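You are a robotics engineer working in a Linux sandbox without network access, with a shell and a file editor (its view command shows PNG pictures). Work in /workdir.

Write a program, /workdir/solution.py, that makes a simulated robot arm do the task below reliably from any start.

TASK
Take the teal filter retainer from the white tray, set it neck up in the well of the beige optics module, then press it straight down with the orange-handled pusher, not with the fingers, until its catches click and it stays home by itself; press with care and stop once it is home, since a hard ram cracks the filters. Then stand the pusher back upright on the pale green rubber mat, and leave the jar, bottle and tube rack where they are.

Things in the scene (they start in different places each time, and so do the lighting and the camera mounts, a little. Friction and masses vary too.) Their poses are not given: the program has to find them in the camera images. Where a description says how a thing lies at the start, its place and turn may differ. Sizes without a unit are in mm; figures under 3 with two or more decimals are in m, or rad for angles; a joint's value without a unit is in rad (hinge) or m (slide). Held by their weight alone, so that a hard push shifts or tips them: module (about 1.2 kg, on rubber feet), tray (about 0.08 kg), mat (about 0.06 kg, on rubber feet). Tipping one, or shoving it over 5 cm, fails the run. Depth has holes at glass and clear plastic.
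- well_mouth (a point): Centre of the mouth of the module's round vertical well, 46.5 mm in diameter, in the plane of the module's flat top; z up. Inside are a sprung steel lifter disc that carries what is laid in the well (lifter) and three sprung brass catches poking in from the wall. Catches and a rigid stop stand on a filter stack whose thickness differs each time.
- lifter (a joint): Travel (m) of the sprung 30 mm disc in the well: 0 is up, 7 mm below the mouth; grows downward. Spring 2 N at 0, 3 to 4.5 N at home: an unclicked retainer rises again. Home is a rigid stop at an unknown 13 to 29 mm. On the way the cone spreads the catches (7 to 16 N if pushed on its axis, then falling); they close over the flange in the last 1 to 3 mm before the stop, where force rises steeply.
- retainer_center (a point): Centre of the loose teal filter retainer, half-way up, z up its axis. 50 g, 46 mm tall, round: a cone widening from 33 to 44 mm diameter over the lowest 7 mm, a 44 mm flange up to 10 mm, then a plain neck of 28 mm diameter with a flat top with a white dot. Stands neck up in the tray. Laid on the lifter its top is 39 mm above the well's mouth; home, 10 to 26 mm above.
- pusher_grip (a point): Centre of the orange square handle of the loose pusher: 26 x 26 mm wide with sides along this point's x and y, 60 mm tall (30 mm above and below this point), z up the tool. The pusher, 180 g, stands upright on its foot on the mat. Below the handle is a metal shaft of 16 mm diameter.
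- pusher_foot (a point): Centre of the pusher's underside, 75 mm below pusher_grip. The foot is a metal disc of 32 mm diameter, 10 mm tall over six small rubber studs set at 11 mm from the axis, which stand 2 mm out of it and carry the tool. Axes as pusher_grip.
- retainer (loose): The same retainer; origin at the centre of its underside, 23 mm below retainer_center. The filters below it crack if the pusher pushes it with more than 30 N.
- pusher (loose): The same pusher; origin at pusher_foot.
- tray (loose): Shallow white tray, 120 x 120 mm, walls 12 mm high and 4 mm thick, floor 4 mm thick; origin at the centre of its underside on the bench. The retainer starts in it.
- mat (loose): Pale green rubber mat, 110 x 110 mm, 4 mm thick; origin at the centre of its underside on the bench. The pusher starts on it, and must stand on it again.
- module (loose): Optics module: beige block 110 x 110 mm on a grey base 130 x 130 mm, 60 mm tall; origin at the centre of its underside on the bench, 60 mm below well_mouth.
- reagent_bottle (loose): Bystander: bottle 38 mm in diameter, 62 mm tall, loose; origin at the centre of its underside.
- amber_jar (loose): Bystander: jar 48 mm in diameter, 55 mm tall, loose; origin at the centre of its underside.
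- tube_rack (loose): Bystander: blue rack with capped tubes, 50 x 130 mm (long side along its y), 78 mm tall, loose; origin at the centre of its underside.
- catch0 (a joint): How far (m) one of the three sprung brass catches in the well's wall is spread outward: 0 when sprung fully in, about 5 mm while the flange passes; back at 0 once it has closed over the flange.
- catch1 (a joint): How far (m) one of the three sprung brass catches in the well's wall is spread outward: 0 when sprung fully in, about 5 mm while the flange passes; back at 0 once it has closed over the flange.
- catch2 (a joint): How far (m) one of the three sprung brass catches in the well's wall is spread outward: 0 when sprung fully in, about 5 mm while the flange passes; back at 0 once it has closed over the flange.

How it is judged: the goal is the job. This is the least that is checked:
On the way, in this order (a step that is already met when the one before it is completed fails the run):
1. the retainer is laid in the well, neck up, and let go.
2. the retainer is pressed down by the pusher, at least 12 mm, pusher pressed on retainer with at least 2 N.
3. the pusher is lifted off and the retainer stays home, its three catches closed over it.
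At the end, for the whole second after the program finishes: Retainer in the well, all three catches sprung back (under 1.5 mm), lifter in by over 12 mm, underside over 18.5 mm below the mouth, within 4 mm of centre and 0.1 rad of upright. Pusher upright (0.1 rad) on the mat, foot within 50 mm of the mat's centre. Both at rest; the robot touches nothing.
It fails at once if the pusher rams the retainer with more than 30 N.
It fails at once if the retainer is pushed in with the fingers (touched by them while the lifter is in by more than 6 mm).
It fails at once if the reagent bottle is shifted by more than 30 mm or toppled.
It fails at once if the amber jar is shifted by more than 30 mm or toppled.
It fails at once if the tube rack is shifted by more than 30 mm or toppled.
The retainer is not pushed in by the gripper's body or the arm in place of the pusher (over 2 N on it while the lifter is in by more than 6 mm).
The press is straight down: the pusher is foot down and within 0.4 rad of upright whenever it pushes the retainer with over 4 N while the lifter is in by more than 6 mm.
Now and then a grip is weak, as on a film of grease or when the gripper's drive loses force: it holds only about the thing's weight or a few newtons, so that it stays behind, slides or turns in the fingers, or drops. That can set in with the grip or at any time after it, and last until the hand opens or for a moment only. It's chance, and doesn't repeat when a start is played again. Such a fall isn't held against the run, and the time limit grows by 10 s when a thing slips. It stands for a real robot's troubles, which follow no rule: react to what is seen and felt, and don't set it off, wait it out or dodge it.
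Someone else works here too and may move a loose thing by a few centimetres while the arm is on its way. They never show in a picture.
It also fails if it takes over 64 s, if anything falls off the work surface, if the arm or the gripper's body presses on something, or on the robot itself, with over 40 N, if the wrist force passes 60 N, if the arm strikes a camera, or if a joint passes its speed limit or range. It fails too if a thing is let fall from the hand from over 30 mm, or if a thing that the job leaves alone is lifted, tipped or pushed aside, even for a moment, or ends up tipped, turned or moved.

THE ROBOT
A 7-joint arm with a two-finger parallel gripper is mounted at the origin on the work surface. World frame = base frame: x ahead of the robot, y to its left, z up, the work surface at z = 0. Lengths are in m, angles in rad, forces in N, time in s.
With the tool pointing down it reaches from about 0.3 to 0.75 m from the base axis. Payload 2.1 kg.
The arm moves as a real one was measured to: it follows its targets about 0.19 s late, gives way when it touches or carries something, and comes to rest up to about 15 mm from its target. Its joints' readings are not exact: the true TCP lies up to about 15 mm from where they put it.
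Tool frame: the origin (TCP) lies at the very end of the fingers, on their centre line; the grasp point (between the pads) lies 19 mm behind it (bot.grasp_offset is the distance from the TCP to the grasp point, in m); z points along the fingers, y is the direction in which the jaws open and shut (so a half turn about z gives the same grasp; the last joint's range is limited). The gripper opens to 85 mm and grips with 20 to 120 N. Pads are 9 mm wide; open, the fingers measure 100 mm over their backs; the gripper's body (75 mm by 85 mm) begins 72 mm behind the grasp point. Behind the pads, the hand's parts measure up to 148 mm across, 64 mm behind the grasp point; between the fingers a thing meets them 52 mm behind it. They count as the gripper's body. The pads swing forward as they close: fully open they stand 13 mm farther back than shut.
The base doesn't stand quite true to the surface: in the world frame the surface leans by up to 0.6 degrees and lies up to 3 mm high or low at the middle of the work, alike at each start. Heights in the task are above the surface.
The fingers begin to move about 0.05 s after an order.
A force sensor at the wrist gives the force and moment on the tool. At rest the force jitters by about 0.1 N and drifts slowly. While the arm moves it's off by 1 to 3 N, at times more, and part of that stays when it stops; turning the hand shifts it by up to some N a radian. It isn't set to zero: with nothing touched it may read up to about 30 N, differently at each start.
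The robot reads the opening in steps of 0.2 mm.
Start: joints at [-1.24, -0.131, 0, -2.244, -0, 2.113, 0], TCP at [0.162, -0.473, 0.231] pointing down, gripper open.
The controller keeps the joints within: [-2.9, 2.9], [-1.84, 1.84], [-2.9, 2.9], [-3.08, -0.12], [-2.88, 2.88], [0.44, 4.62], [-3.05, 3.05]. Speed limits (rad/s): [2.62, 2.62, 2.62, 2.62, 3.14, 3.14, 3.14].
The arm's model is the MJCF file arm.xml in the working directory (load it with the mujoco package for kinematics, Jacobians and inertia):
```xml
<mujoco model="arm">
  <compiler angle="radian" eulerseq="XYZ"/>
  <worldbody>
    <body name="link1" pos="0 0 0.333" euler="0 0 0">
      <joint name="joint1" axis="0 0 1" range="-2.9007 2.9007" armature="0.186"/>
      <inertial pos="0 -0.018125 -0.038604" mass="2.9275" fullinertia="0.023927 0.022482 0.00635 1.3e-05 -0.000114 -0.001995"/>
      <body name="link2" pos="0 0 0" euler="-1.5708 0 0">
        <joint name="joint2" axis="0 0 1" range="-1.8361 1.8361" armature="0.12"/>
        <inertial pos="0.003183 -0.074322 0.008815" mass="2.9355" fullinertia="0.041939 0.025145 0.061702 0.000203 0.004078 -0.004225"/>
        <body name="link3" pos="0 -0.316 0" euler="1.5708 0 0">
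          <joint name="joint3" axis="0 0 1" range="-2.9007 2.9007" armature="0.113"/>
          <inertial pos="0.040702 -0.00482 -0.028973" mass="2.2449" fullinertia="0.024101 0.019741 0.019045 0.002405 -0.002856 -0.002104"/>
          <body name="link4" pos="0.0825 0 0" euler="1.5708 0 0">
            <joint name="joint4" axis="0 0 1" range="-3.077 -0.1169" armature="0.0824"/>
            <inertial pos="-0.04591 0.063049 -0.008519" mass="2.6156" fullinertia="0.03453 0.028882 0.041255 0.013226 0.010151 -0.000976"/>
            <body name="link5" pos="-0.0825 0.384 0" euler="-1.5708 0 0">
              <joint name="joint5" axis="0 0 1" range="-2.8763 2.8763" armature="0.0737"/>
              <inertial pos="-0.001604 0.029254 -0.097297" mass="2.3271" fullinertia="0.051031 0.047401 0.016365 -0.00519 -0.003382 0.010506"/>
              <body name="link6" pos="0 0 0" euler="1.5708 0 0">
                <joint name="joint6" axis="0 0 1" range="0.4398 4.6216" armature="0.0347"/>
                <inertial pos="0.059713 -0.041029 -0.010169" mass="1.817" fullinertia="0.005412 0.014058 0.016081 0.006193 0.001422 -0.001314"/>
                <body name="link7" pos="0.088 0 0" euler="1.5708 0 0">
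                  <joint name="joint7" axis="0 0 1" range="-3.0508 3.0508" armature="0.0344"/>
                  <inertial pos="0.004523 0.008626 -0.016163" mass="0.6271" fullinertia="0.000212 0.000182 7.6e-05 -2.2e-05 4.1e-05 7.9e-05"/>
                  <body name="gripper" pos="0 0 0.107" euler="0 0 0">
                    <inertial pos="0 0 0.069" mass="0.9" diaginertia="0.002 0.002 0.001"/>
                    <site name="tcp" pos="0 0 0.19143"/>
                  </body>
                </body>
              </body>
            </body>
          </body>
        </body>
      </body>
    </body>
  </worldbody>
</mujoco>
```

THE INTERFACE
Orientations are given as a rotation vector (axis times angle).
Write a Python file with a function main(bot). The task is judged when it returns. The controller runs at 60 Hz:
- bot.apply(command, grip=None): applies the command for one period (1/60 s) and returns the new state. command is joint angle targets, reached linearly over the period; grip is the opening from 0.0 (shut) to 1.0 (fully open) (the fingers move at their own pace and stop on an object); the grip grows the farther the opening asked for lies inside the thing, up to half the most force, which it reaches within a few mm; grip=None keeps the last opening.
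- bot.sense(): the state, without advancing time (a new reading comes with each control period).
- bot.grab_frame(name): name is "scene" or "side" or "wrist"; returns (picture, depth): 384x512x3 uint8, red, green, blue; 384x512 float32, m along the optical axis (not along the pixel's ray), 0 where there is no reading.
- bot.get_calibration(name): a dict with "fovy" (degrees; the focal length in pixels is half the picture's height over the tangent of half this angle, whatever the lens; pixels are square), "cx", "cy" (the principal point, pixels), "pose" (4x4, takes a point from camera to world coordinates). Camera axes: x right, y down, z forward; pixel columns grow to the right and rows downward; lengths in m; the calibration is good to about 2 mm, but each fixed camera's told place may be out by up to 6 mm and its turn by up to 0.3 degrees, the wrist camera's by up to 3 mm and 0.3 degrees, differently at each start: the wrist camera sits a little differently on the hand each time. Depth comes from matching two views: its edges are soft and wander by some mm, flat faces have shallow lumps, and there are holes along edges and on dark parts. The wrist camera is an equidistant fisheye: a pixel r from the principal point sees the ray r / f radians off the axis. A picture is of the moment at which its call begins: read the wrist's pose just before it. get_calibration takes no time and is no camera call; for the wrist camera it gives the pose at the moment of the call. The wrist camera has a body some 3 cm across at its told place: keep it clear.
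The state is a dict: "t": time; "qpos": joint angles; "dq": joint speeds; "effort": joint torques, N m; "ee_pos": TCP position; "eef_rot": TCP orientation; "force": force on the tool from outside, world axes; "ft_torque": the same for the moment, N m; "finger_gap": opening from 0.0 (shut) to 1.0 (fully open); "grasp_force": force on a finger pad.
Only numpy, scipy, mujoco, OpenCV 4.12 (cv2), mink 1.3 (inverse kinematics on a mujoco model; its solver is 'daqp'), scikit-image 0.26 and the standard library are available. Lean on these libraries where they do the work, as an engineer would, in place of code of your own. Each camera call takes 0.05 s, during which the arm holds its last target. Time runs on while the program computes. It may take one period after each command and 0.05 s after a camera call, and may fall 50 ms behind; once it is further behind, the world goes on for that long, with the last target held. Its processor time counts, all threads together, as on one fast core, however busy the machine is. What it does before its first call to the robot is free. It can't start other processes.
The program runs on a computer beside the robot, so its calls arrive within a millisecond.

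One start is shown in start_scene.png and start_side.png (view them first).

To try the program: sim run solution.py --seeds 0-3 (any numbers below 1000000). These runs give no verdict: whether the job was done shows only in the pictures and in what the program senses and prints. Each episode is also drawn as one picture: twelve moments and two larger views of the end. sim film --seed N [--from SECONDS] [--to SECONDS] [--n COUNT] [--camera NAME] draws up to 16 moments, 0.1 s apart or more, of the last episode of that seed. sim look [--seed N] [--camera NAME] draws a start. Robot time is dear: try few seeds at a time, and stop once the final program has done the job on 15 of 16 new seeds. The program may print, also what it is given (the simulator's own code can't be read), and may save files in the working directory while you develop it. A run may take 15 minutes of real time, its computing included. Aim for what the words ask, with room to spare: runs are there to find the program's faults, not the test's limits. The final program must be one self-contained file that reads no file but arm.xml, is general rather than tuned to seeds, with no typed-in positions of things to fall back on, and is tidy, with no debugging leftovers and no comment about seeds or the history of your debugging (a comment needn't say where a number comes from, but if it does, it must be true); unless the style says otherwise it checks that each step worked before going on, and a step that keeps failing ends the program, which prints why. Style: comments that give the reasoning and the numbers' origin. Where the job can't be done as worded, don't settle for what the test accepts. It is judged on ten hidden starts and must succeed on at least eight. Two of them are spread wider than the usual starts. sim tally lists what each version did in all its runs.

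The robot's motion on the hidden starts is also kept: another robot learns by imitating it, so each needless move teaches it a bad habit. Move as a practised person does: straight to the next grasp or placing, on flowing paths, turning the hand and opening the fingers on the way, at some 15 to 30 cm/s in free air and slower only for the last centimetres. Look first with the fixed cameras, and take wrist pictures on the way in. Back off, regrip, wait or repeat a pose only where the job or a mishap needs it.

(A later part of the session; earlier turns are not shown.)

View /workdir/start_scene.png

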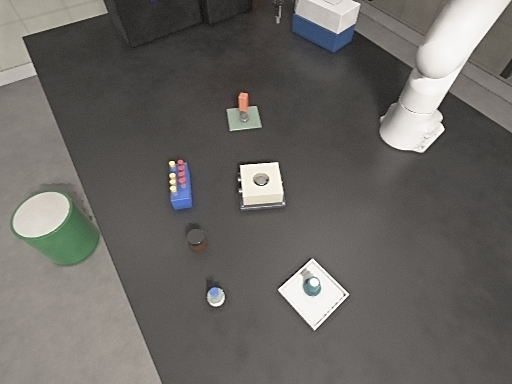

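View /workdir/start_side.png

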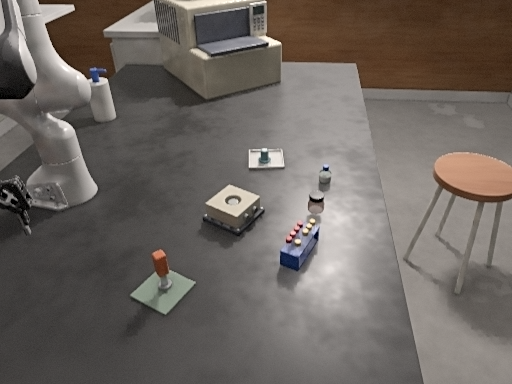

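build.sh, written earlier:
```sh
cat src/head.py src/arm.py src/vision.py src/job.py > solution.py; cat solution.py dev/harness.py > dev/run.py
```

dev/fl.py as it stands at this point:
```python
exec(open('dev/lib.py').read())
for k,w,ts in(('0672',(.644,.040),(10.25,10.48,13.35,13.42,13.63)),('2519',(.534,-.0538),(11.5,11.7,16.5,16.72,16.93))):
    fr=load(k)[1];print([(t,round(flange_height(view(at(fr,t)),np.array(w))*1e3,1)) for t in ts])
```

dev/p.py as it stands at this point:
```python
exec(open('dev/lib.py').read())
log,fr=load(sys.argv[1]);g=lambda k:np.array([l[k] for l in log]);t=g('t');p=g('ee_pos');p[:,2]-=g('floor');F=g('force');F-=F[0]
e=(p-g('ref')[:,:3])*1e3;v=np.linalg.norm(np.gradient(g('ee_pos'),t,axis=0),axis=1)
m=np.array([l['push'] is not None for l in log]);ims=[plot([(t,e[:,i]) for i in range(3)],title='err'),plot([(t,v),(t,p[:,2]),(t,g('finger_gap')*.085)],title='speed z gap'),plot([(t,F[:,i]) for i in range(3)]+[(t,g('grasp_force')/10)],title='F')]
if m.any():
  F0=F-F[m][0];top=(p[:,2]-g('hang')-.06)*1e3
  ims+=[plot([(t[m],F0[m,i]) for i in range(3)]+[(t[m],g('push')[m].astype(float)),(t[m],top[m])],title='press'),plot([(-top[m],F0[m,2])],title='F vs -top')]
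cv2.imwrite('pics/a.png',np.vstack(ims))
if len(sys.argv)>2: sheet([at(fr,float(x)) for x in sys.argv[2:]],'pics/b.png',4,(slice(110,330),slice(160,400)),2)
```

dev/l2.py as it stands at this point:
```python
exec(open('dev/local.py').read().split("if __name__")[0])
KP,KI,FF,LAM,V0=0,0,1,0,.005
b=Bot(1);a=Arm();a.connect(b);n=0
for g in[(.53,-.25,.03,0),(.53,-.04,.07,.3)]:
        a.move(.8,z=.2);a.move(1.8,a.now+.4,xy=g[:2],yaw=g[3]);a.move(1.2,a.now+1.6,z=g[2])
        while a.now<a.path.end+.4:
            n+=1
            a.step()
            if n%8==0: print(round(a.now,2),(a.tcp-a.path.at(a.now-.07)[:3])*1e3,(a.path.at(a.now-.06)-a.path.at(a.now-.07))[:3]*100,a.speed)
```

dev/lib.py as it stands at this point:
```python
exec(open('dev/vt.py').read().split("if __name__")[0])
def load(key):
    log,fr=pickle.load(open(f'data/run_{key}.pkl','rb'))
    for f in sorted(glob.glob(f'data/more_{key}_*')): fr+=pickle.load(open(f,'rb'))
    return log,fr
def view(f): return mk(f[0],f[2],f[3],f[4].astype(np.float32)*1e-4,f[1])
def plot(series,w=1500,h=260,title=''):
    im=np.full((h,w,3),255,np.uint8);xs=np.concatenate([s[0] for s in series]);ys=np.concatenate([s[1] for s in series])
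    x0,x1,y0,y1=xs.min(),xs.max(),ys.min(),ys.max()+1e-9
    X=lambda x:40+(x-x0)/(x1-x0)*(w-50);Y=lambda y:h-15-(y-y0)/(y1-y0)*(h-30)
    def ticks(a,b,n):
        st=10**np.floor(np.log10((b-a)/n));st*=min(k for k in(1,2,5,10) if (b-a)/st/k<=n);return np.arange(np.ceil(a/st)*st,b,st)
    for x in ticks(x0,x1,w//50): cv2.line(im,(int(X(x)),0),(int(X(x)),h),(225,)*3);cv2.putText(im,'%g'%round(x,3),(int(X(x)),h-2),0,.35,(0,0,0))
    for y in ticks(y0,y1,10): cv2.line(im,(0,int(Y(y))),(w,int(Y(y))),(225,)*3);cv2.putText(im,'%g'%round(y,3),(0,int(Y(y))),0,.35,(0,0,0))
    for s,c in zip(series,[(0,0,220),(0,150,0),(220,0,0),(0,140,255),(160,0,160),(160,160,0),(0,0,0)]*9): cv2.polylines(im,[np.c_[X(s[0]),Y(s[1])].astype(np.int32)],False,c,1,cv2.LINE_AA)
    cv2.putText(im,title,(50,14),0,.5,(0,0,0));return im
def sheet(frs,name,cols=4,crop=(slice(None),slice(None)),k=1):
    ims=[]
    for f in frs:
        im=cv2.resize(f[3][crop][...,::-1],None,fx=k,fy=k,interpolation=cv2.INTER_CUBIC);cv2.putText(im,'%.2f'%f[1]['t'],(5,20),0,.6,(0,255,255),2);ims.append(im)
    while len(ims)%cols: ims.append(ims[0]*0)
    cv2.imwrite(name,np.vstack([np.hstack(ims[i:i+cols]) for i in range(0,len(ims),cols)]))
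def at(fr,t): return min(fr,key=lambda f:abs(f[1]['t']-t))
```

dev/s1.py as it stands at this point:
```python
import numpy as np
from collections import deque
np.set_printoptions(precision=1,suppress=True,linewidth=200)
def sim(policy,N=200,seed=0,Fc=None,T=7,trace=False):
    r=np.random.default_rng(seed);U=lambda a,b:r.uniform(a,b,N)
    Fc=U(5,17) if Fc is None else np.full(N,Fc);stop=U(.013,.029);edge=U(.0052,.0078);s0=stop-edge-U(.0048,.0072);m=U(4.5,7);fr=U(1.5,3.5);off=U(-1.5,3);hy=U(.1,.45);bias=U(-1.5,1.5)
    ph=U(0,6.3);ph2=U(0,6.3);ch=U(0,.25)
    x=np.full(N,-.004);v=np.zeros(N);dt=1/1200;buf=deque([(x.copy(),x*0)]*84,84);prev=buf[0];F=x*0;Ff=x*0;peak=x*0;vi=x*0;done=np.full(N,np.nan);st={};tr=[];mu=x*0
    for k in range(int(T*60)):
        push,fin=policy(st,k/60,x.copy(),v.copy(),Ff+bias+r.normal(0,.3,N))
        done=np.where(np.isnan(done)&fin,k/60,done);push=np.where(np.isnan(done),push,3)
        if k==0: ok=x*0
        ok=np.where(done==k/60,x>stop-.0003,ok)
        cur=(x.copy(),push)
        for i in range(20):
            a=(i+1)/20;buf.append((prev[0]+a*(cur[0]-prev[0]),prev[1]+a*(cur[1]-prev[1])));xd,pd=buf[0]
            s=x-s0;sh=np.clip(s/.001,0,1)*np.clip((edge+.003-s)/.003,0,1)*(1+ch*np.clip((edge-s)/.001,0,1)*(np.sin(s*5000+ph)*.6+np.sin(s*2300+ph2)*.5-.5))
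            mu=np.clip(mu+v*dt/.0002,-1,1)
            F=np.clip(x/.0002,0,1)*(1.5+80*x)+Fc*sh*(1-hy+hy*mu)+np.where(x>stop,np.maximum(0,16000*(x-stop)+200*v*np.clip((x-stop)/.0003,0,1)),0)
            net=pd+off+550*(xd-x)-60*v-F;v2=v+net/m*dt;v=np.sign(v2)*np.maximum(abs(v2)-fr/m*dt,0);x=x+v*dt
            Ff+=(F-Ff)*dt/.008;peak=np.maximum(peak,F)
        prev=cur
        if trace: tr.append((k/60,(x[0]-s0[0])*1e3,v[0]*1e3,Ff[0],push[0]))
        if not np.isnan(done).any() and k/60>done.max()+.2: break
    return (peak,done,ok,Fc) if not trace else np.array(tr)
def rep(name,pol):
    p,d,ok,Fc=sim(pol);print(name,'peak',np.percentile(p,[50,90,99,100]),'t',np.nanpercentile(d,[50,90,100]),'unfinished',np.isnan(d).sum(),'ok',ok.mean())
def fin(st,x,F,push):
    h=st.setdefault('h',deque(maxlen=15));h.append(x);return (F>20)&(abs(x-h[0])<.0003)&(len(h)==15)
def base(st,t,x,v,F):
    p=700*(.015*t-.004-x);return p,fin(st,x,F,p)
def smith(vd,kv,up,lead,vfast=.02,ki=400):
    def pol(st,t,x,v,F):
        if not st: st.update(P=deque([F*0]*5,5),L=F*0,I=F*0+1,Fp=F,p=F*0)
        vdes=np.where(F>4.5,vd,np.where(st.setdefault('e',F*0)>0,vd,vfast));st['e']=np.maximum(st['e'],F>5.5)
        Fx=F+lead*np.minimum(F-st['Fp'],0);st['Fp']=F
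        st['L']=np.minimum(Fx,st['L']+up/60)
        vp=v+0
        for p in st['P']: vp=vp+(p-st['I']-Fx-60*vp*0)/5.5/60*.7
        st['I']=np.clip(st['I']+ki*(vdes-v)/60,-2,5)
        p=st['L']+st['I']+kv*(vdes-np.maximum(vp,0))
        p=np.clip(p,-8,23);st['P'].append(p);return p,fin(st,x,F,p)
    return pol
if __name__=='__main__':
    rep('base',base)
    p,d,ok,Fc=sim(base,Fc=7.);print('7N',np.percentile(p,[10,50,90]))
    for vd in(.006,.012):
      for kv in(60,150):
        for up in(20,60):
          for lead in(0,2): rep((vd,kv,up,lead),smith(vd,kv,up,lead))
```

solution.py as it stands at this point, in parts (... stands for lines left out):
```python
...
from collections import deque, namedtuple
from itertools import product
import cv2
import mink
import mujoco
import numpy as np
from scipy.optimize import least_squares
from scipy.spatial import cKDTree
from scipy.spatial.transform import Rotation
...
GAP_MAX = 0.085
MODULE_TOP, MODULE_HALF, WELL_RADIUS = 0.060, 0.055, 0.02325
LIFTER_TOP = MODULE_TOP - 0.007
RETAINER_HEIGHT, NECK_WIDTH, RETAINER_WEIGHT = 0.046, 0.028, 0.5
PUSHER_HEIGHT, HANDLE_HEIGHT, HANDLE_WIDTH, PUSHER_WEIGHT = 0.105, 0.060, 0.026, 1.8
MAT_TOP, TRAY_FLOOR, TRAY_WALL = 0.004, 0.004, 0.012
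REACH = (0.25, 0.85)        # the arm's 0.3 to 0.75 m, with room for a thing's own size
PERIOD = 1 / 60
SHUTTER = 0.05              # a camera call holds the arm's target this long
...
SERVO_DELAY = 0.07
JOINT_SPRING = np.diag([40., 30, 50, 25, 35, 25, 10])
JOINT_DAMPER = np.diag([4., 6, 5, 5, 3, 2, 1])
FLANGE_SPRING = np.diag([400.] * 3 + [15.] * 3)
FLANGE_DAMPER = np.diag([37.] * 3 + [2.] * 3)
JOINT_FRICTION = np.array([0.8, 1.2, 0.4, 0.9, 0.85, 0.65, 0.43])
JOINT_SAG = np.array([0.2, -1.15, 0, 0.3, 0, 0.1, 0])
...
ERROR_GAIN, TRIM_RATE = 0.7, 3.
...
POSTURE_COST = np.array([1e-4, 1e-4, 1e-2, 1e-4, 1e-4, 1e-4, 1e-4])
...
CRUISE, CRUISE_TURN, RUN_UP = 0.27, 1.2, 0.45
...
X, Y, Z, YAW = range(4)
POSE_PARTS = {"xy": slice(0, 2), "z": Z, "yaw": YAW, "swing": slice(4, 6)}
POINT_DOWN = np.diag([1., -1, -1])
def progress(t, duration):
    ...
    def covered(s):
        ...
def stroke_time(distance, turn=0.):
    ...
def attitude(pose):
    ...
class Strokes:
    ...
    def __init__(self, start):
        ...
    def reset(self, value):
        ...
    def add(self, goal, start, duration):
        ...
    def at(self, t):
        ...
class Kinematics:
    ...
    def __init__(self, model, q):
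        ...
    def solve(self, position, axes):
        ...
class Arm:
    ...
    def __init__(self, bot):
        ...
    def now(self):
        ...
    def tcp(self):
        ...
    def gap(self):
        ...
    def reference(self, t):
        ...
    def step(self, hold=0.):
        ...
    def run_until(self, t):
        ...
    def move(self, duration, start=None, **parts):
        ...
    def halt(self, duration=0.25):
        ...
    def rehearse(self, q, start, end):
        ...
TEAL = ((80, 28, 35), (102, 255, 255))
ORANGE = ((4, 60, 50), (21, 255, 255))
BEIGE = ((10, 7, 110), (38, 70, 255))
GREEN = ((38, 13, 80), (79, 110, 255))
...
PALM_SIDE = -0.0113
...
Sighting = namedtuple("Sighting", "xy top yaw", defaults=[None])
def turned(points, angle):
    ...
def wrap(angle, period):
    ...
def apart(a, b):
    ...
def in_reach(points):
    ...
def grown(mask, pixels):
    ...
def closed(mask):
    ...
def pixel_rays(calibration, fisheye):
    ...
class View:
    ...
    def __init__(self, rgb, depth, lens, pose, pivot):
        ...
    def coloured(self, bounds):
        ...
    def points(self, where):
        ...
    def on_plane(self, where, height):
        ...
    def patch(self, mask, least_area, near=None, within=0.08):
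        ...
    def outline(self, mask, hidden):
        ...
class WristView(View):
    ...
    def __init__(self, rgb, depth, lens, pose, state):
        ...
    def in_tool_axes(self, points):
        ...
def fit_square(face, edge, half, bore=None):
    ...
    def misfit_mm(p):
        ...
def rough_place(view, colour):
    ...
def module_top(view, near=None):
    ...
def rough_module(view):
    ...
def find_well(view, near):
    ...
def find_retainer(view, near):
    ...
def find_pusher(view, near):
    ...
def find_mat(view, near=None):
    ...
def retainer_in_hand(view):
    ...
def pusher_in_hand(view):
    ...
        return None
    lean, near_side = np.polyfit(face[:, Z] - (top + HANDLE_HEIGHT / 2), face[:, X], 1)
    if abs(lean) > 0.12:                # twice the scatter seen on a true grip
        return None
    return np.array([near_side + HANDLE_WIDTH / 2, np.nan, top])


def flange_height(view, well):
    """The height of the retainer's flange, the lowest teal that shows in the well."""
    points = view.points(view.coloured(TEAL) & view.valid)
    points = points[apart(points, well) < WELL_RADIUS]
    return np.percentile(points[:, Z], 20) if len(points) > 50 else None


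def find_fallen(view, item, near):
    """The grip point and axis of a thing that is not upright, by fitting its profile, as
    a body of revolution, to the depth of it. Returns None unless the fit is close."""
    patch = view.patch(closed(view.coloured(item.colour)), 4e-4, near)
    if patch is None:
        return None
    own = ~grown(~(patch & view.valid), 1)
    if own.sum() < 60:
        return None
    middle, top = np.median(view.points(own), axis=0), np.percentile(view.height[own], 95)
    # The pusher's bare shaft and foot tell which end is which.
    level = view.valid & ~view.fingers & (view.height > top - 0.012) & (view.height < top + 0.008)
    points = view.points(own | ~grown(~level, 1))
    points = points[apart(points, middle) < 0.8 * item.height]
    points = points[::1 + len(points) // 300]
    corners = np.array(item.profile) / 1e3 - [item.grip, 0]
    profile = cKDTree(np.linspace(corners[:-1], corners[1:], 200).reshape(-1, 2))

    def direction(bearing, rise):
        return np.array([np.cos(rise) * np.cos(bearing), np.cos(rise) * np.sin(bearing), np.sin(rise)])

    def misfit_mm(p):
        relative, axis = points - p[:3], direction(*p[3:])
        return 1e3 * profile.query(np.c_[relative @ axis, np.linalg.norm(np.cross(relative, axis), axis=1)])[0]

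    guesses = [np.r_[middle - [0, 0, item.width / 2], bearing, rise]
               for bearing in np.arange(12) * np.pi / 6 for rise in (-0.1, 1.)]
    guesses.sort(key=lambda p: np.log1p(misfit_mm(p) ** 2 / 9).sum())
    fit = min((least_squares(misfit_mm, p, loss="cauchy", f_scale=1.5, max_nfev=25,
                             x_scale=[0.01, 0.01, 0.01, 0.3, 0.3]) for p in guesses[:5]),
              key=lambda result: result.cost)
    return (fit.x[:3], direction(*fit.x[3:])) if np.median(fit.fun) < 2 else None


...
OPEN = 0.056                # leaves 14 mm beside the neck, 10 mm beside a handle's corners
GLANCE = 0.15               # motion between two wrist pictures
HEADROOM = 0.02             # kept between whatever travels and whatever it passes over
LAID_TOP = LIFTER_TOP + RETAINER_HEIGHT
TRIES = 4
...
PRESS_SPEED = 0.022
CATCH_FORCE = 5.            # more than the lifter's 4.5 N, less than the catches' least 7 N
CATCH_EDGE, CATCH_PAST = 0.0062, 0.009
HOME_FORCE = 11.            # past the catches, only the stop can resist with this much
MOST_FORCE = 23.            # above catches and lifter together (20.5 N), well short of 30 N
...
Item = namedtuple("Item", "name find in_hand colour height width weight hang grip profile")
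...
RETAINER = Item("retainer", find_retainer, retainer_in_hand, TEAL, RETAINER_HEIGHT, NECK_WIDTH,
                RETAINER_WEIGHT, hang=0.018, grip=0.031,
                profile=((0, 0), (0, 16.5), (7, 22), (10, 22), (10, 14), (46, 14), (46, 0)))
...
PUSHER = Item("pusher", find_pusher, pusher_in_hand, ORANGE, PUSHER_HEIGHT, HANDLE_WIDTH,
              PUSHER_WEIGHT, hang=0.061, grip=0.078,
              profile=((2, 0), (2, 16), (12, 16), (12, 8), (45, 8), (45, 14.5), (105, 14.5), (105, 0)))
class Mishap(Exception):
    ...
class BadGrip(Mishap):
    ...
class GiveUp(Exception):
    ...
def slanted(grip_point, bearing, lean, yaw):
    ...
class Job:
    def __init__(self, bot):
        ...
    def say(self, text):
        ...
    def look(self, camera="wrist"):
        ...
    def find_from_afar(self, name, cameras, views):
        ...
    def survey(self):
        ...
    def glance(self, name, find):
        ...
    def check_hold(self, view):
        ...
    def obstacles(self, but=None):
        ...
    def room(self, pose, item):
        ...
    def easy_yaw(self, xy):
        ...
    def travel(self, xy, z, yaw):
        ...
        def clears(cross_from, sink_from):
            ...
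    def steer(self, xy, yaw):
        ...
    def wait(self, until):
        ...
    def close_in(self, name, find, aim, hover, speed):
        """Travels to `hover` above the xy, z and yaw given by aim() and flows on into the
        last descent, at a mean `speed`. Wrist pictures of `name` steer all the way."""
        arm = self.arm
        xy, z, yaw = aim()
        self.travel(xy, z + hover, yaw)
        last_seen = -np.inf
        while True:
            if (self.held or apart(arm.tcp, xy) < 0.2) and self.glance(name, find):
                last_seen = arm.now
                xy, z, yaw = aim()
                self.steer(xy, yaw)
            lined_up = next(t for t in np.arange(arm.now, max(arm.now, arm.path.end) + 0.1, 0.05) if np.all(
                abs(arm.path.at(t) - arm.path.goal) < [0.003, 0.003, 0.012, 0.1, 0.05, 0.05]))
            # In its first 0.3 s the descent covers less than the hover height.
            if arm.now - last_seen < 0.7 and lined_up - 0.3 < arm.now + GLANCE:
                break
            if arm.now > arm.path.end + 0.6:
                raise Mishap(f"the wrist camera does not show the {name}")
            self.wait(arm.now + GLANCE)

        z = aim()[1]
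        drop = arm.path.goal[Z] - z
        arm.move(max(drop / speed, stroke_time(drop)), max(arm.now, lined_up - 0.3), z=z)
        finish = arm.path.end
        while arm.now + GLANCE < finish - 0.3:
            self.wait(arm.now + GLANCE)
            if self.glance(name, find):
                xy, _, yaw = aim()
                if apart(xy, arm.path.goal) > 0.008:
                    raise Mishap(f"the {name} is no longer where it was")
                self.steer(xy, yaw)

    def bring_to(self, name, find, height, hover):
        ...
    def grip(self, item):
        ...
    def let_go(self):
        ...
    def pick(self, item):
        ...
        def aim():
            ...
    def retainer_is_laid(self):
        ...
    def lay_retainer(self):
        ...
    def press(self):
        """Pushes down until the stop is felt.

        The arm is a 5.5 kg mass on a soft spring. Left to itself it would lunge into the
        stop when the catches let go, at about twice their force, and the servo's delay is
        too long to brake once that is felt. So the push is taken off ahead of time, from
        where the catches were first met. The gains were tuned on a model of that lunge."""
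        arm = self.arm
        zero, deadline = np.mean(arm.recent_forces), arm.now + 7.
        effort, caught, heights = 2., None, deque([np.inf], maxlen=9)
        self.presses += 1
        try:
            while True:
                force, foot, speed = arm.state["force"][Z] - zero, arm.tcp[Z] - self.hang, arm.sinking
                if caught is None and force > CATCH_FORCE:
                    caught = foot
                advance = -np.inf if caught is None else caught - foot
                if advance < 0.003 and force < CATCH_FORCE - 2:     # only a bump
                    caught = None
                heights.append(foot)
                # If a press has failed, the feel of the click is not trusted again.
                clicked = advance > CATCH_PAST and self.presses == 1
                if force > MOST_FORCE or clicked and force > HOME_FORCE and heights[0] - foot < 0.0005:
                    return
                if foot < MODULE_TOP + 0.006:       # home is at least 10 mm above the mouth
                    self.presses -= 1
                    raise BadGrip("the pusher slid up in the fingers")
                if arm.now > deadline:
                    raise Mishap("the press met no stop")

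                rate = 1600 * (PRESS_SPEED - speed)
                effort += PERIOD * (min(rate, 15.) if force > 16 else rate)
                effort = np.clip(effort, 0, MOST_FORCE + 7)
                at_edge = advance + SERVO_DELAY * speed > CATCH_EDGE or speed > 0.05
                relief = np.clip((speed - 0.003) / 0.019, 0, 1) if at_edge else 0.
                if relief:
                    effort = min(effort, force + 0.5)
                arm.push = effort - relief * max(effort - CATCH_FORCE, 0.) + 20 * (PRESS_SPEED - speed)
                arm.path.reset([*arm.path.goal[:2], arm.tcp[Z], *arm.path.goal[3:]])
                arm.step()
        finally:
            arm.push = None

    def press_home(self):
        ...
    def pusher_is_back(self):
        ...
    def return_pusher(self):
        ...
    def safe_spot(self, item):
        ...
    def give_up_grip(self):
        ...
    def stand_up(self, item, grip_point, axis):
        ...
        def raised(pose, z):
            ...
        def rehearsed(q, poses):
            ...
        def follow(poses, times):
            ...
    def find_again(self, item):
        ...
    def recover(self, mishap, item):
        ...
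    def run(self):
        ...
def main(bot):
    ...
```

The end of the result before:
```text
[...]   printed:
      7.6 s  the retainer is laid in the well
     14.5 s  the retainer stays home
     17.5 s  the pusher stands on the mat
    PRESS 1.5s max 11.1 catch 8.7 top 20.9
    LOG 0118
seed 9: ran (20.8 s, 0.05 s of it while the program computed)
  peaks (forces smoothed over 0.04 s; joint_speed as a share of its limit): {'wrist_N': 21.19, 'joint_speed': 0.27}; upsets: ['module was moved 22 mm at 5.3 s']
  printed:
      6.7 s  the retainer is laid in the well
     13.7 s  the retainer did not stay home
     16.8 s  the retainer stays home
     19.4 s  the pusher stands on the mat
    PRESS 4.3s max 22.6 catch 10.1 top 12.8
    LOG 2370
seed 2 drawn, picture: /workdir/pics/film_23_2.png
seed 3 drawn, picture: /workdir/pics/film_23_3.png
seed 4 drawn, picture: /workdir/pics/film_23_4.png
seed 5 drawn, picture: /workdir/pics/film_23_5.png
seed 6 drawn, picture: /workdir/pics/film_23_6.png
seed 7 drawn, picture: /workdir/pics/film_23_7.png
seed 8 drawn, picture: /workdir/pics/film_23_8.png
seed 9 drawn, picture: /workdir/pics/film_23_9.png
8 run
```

```bash
cd /workdir; cat > dev/fl.py <<'E'
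exec(open('dev/lib.py').read())
ims=[]
for k in('0672','2370','0139','1087','0118','2502'):
    log,fr=load(k);tp=[l['t'] for l in log if l['push'] is not None];t0=tp[0];t1=[a for a,b in zip(tp,tp[1:]+[99]) if b-a>.3][0];col=[]
    for f in [[f for f in fr if f[1]['t']<t0][-1]]+[f for f in fr if f[1]['t']>t1][:1]:
        v=view(f);c=(slice(150,250),slice(215,325));t=v.coloured(TEAL)&v.valid
        print(k,f[1]['t'],v.pivot[2].round(3),np.percentile(v.height[t],[5,20,50,95]).round(3),t.sum())
        col+=[cv2.resize(a[c],None,fx=2.8,fy=2.8,interpolation=0) for a in(f[3][...,::-1],cv2.applyColorMap(np.uint8(np.clip((v.height-.025)*2800,0,255)),cv2.COLORMAP_TURBO)*v.valid[...,None].astype(np.uint8))]
    ims.append(np.vstack(col))
cv2.imwrite('pics/b.png',np.hstack(ims))
log,fr=load('2502')
for f in fr:
    if f[5]=='retainer': v=view(f);print(round(f[1]['t'],2),v.pivot.round(3),retainer_in_hand(v),f[1]['grasp_force'],f[1]['finger_gap']*85)
E
python dev/fl.py; python dev/p.py 2370
```

View /workdir/pics/b.png

View /workdir/pics/a.png

```text
0672 10.4833 0.185 [0.058 0.062 0.064 0.099] 1083
0672 13.35 0.174 [0.048 0.068 0.074 0.08 ] 268
2370 10.5167 0.183 [0.055 0.062 0.064 0.087] 752
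2370 13.65 0.159 [0.04  0.056 0.072 0.081] 270
0139 10.2167 0.178 [0.057 0.063 0.065 0.099] 1228
0139 12.8833 0.157 [0.038 0.039 0.05  0.082] 645
1087 11.8 0.184 [0.055 0.062 0.064 0.1  ] 1171
1087 14.9167 0.161 [0.042 0.044 0.054 0.087] 814
0118 12.2667 0.176 [0.052 0.062 0.064 0.1  ] 884
0118 14.4667 0.162 [0.044 0.046 0.048 0.086] 825
2502 11.75 0.186 [0.062 0.063 0.068 0.1  ] 1213
2502 15.1667 0.159 [0.034 0.038 0.047 0.077] 859
4.7 [0.532 0.347 0.023] [ 0.0007 -0.0013 -0.0279] 61.07083551585674 25.165573770491804
4.92 [0.532 0.347 0.026] [ 0.0006 -0.0013 -0.0278] 61.072481498122215 25.165573770491804
5.15 [0.531 0.333 0.067] [ 0.0007 -0.0013 -0.0278] 61.08233883976936 25.165573770491804
5.38 [0.522 0.279 0.104] [ 0.0008 -0.0014 -0.0278] 61.088234558701515 25.165573770491804
5.6 [0.511 0.221 0.107] [ 0.0005 -0.0014 -0.0279] 61.346642822027206 25.165573770491804
5.83 [0.499 0.159 0.107] [ 0.0006 -0.0013 -0.0236] 64.8130202293396 24.8231850117096
6.07 [0.488 0.097 0.108] [ 0.0005 -0.0014 -0.0235] 64.59806844592094 24.8231850117096
6.28 [0.477 0.04  0.112] [ 0.0005 -0.0013 -0.0236] 64.61225152015686 24.8231850117096
6.52 [ 0.466 -0.023  0.112] [ 0.0005 -0.0013 -0.0235] 64.65071082115173 24.8231850117096
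6.73 [ 0.46  -0.071  0.108] [ 0.0006 -0.0013 -0.0235] 64.667207300663 24.8231850117096
6.95 [ 0.457 -0.084  0.092] [ 0.0005 -0.0013 -0.0236] 64.68013510107994 24.8231850117096
```

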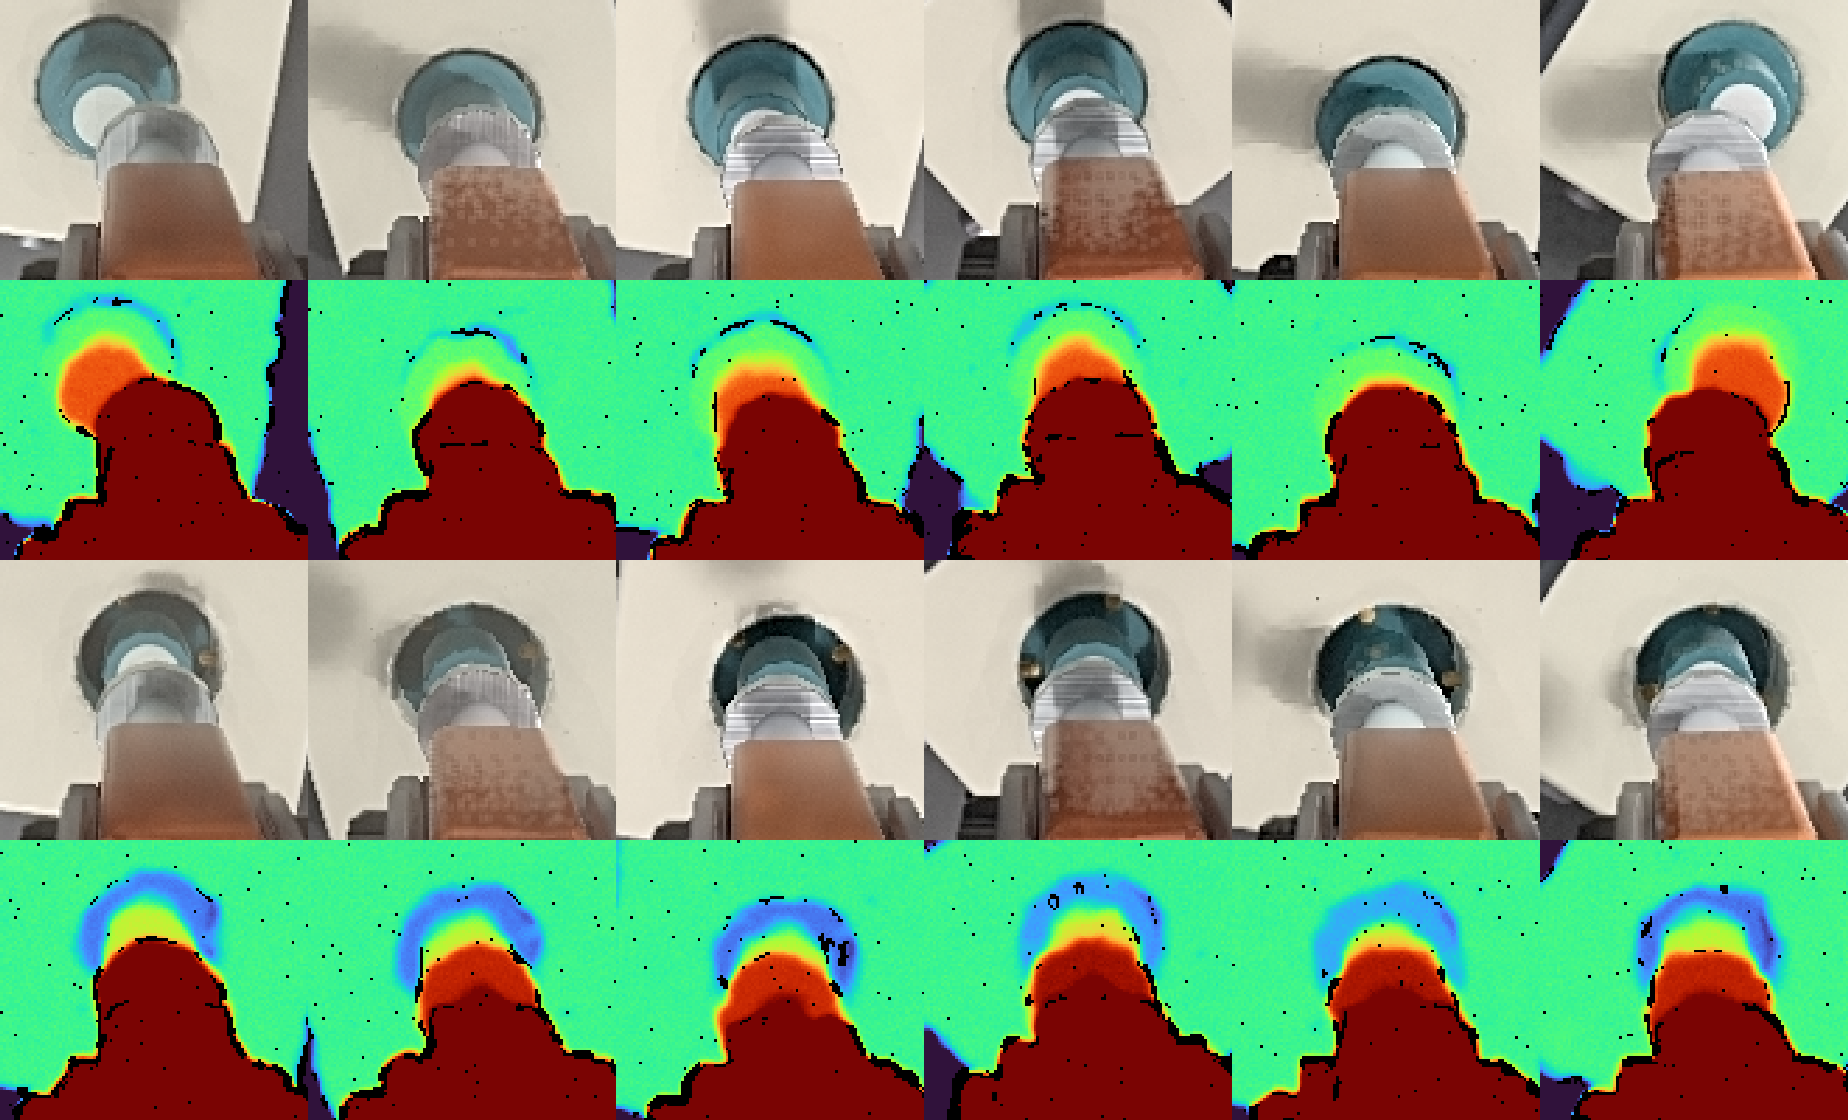

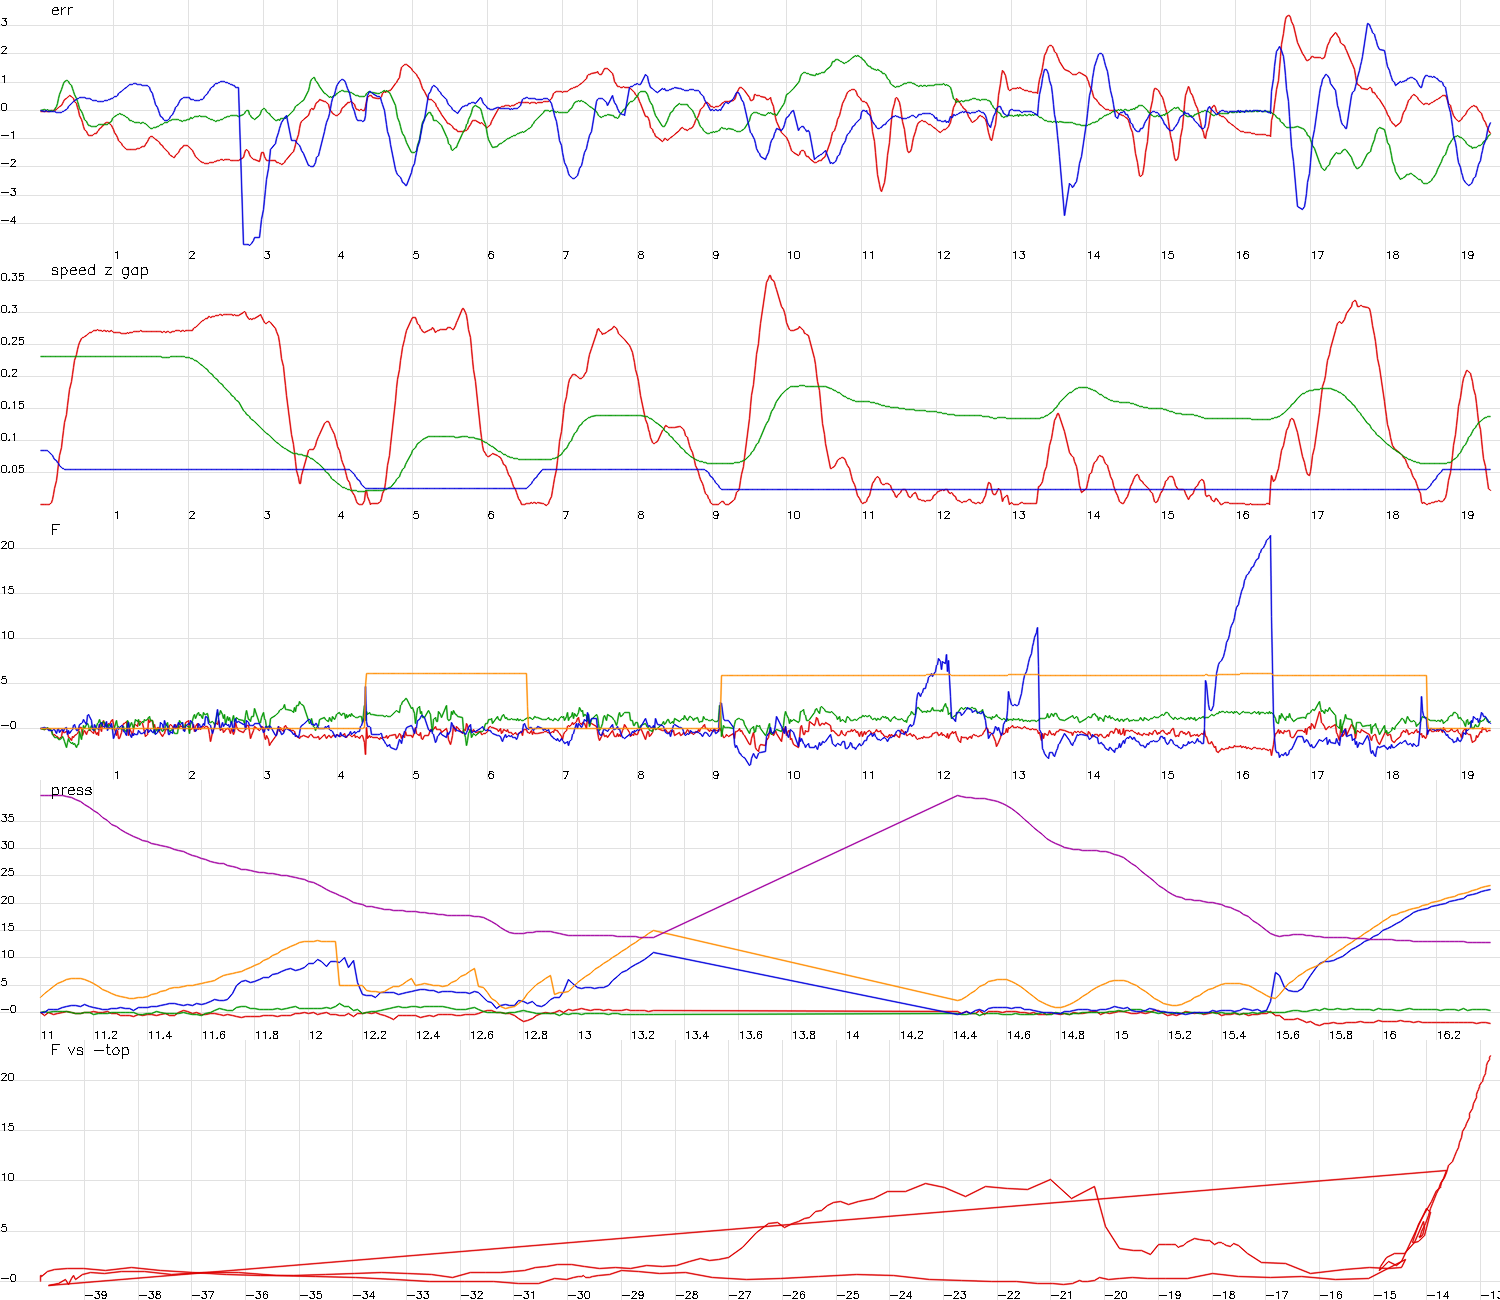

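```bash
cd /workdir; python - <<'E'
s=open('src/vision.py').read()
a=s.index('def flange_height');b=s.index('def find_fallen')
s=s[:a]+'''def flange_height(view, well):
    """The height of the ring between the retainer's neck and the well's wall. This goes by
    depth alone, as the flange loses its colour in the shade of the well."""
    points = view.points(view.valid & (view.height > 0.025) & (view.height < MODULE_TOP + 0.008))
    ring = points[abs(apart(points, well) - (NECK_WIDTH / 2 + WELL_RADIUS) / 2) < 0.0025]
    return np.median(ring[:, Z]) if len(ring) > 50 else None


'''+s[b:]
open('src/vision.py','w').write(s)
s=open('src/job.py').read()
s=s.replace("[0.003, 0.003, 0.012, 0.1, 0.05, 0.05]","[0.004, 0.004, 0.03, 0.1, 0.05, 0.05]")
s=s.replace("rate = 1600 * (PRESS_SPEED - speed)","rate = (K0 if caught is None else K1) * (PRESS_SPEED - speed)").replace("+ 20 * (PRESS_SPEED - speed)","+ KV * (PRESS_SPEED - speed)").replace("heights = 2., None","heights = E0, None")
open('src/job.py','w').write(s)
E
sh build.sh
cat > dev/fl.py <<'E'
exec(open('dev/lib.py').read())
for k in('0672','2370','0139','1087','0118','2502','1238','2261','5601'):
    log,fr=load(k);tp=[l['t'] for l in log if l['push'] is not None];t0=tp[0];t1=[a for a,b in zip(tp,tp[1:]+[99]) if b-a>.3][0];o=[]
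    for f in [[f for f in fr if f[1]['t']<t0][-1]]+[f for f in fr if f[1]['t']>t1][:1]:
        v=view(f);w=find_well(v,v.pivot);o.append(round(flange_height(v,w.xy)*1e3,1))
    print(k,*o)
E
python dev/fl.py
cat > dev/lp.py <<'E'
import sys,re
from multiprocessing import Pool
exec(open('solution.py').read())
np.set_printoptions(precision=1,suppress=True,linewidth=200)
src=open('dev/local.py').read();exec(src[src.index('class Bot'):src.index('if __name__')])
def trial(a):
    seed,P=a;globals().update(P);r=np.random.default_rng(seed);U=r.uniform
    Fc=U(4,17);stop=U(.013,.029);edge=U(.0055,.0075);s0=stop-edge-U(.0048,.0072);hy=U(.1,.45);ph=U(0,6,2);ch=U(0,.25);bias=U(-1.5,1);st=dict(mu=0,x=0,Ff=0)
    def ext(z,vz):
        x=.160-z;v=-vz;s=x-s0;st['mu']=np.clip(st['mu']+(x-st['x'])/.0002,-1,1);st['x']=x
        sh=np.clip(s/.001,0,1)*np.clip((edge+.003-s)/.003,0,1)*(1+ch*np.clip((edge-s)/.001,0,1)*(np.sin(s*5000+ph[0])*.6+np.sin(s*2300+ph[1])*.5-.5))
        return np.clip(x/.0002,0,1)*(1.5+80*x)+Fc*sh*(1-hy+hy*st['mu'])+(max(0,14000*(x-stop)+200*v*min(1,(x-stop)/.0003)) if x>stop else 0)
    b=Bot(U(.85,1.15));xy=np.array([U(.42,.68),U(-.1,.1)]);j=Job.__new__(Job);j.arm=a=Arm(b)
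    k=Kinematics(a.model,b.d.qpos)
    for i in range(15): q=k.solve(np.r_[xy,.185],POINT_DOWN)
    b.d.qpos[:]=q;b.c=q;b.buf=deque([q]*42,42);mujoco.mj_forward(b.m,b.d);j.arm=a=Arm(b);j.hang=.061;j.presses=0;b.ext=ext
    a.move(.6,z=.161);a.run_until(.6);a.recent_forces=deque([-bias]*6,6);t0=a.now;b.log=[]
    try: j.press()
    except Mishap: pass
    T=a.now-t0;ok=st['x']>stop-.0003;a.move(.6,z=.18);a.run_until(a.now+.3);L=np.array(b.log);v=-np.diff(L[:,1])*600;fr=(L[1:,0]>t0+.25)&(.16-L[1:,1]<s0)&(L[1:,0]<t0+T)
    return L[:,2].max(),T,ok,v[fr].std()*1e3 if fr.sum()>100 else np.nan,Fc
if __name__=='__main__':
  with Pool(4) as p:
    for P in eval(sys.argv[1]):
        R=np.array(p.map(trial,[(s,P) for s in range(100)]));print(P,'peak',np.percentile(R[:,0],[50,90,99,100]),'T',np.percentile(R[:,1],[50,90,100]),'ok',R[:,2].mean(),'vstd %.1f'%np.nanmean(R[:,3]),flush=True)
E
OMP_NUM_THREADS=1 python dev/lp.py "[dict(K0=a,K1=b,KV=c,E0=d) for a,b,c,d in [(1600,1600,20,2),(600,1600,20,3.5),(600,1600,50,3.5),(400,1200,40,4.5),(800,1600,60,3.5)]]"
```

```text
0672 62.3 39.9
2370 63.3 39.9
0139 63.0 39.4
1087 62.7 44.3
0118 63.4 46.4
2502 64.1 38.4
1238 64.0 48.4
2261 63.0 38.3
5601 61.9 43.0
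{'K0': 1600, 'K1': 1600, 'KV': 20, 'E0': 2} peak [14.8 19.5 20.5 20.6] T [2.8 3.7 5.2] ok 1.0 vstd 4.7
{'K0': 600, 'K1': 1600, 'KV': 20, 'E0': 3.5} peak [14.8 19.5 20.5 20.6] T [2.9 3.8 7. ] ok 0.99 vstd 3.0
{'K0': 600, 'K1': 1600, 'KV': 50, 'E0': 3.5} peak [14.8 19.5 20.5 20.6] T [2.7 3.3 4.8] ok 1.0 vstd 3.9
{'K0': 400, 'K1': 1200, 'KV': 40, 'E0': 4.5} peak [14.7 19.5 20.5 20.6] T [3.1 4.  7. ] ok 0.96 vstd 2.9
{'K0': 800, 'K1': 1600, 'KV': 60, 'E0': 3.5} peak [14.9 19.8 20.6 21.8] T [2.6 3.2 3.9] ok 1.0 vstd 4.8
```

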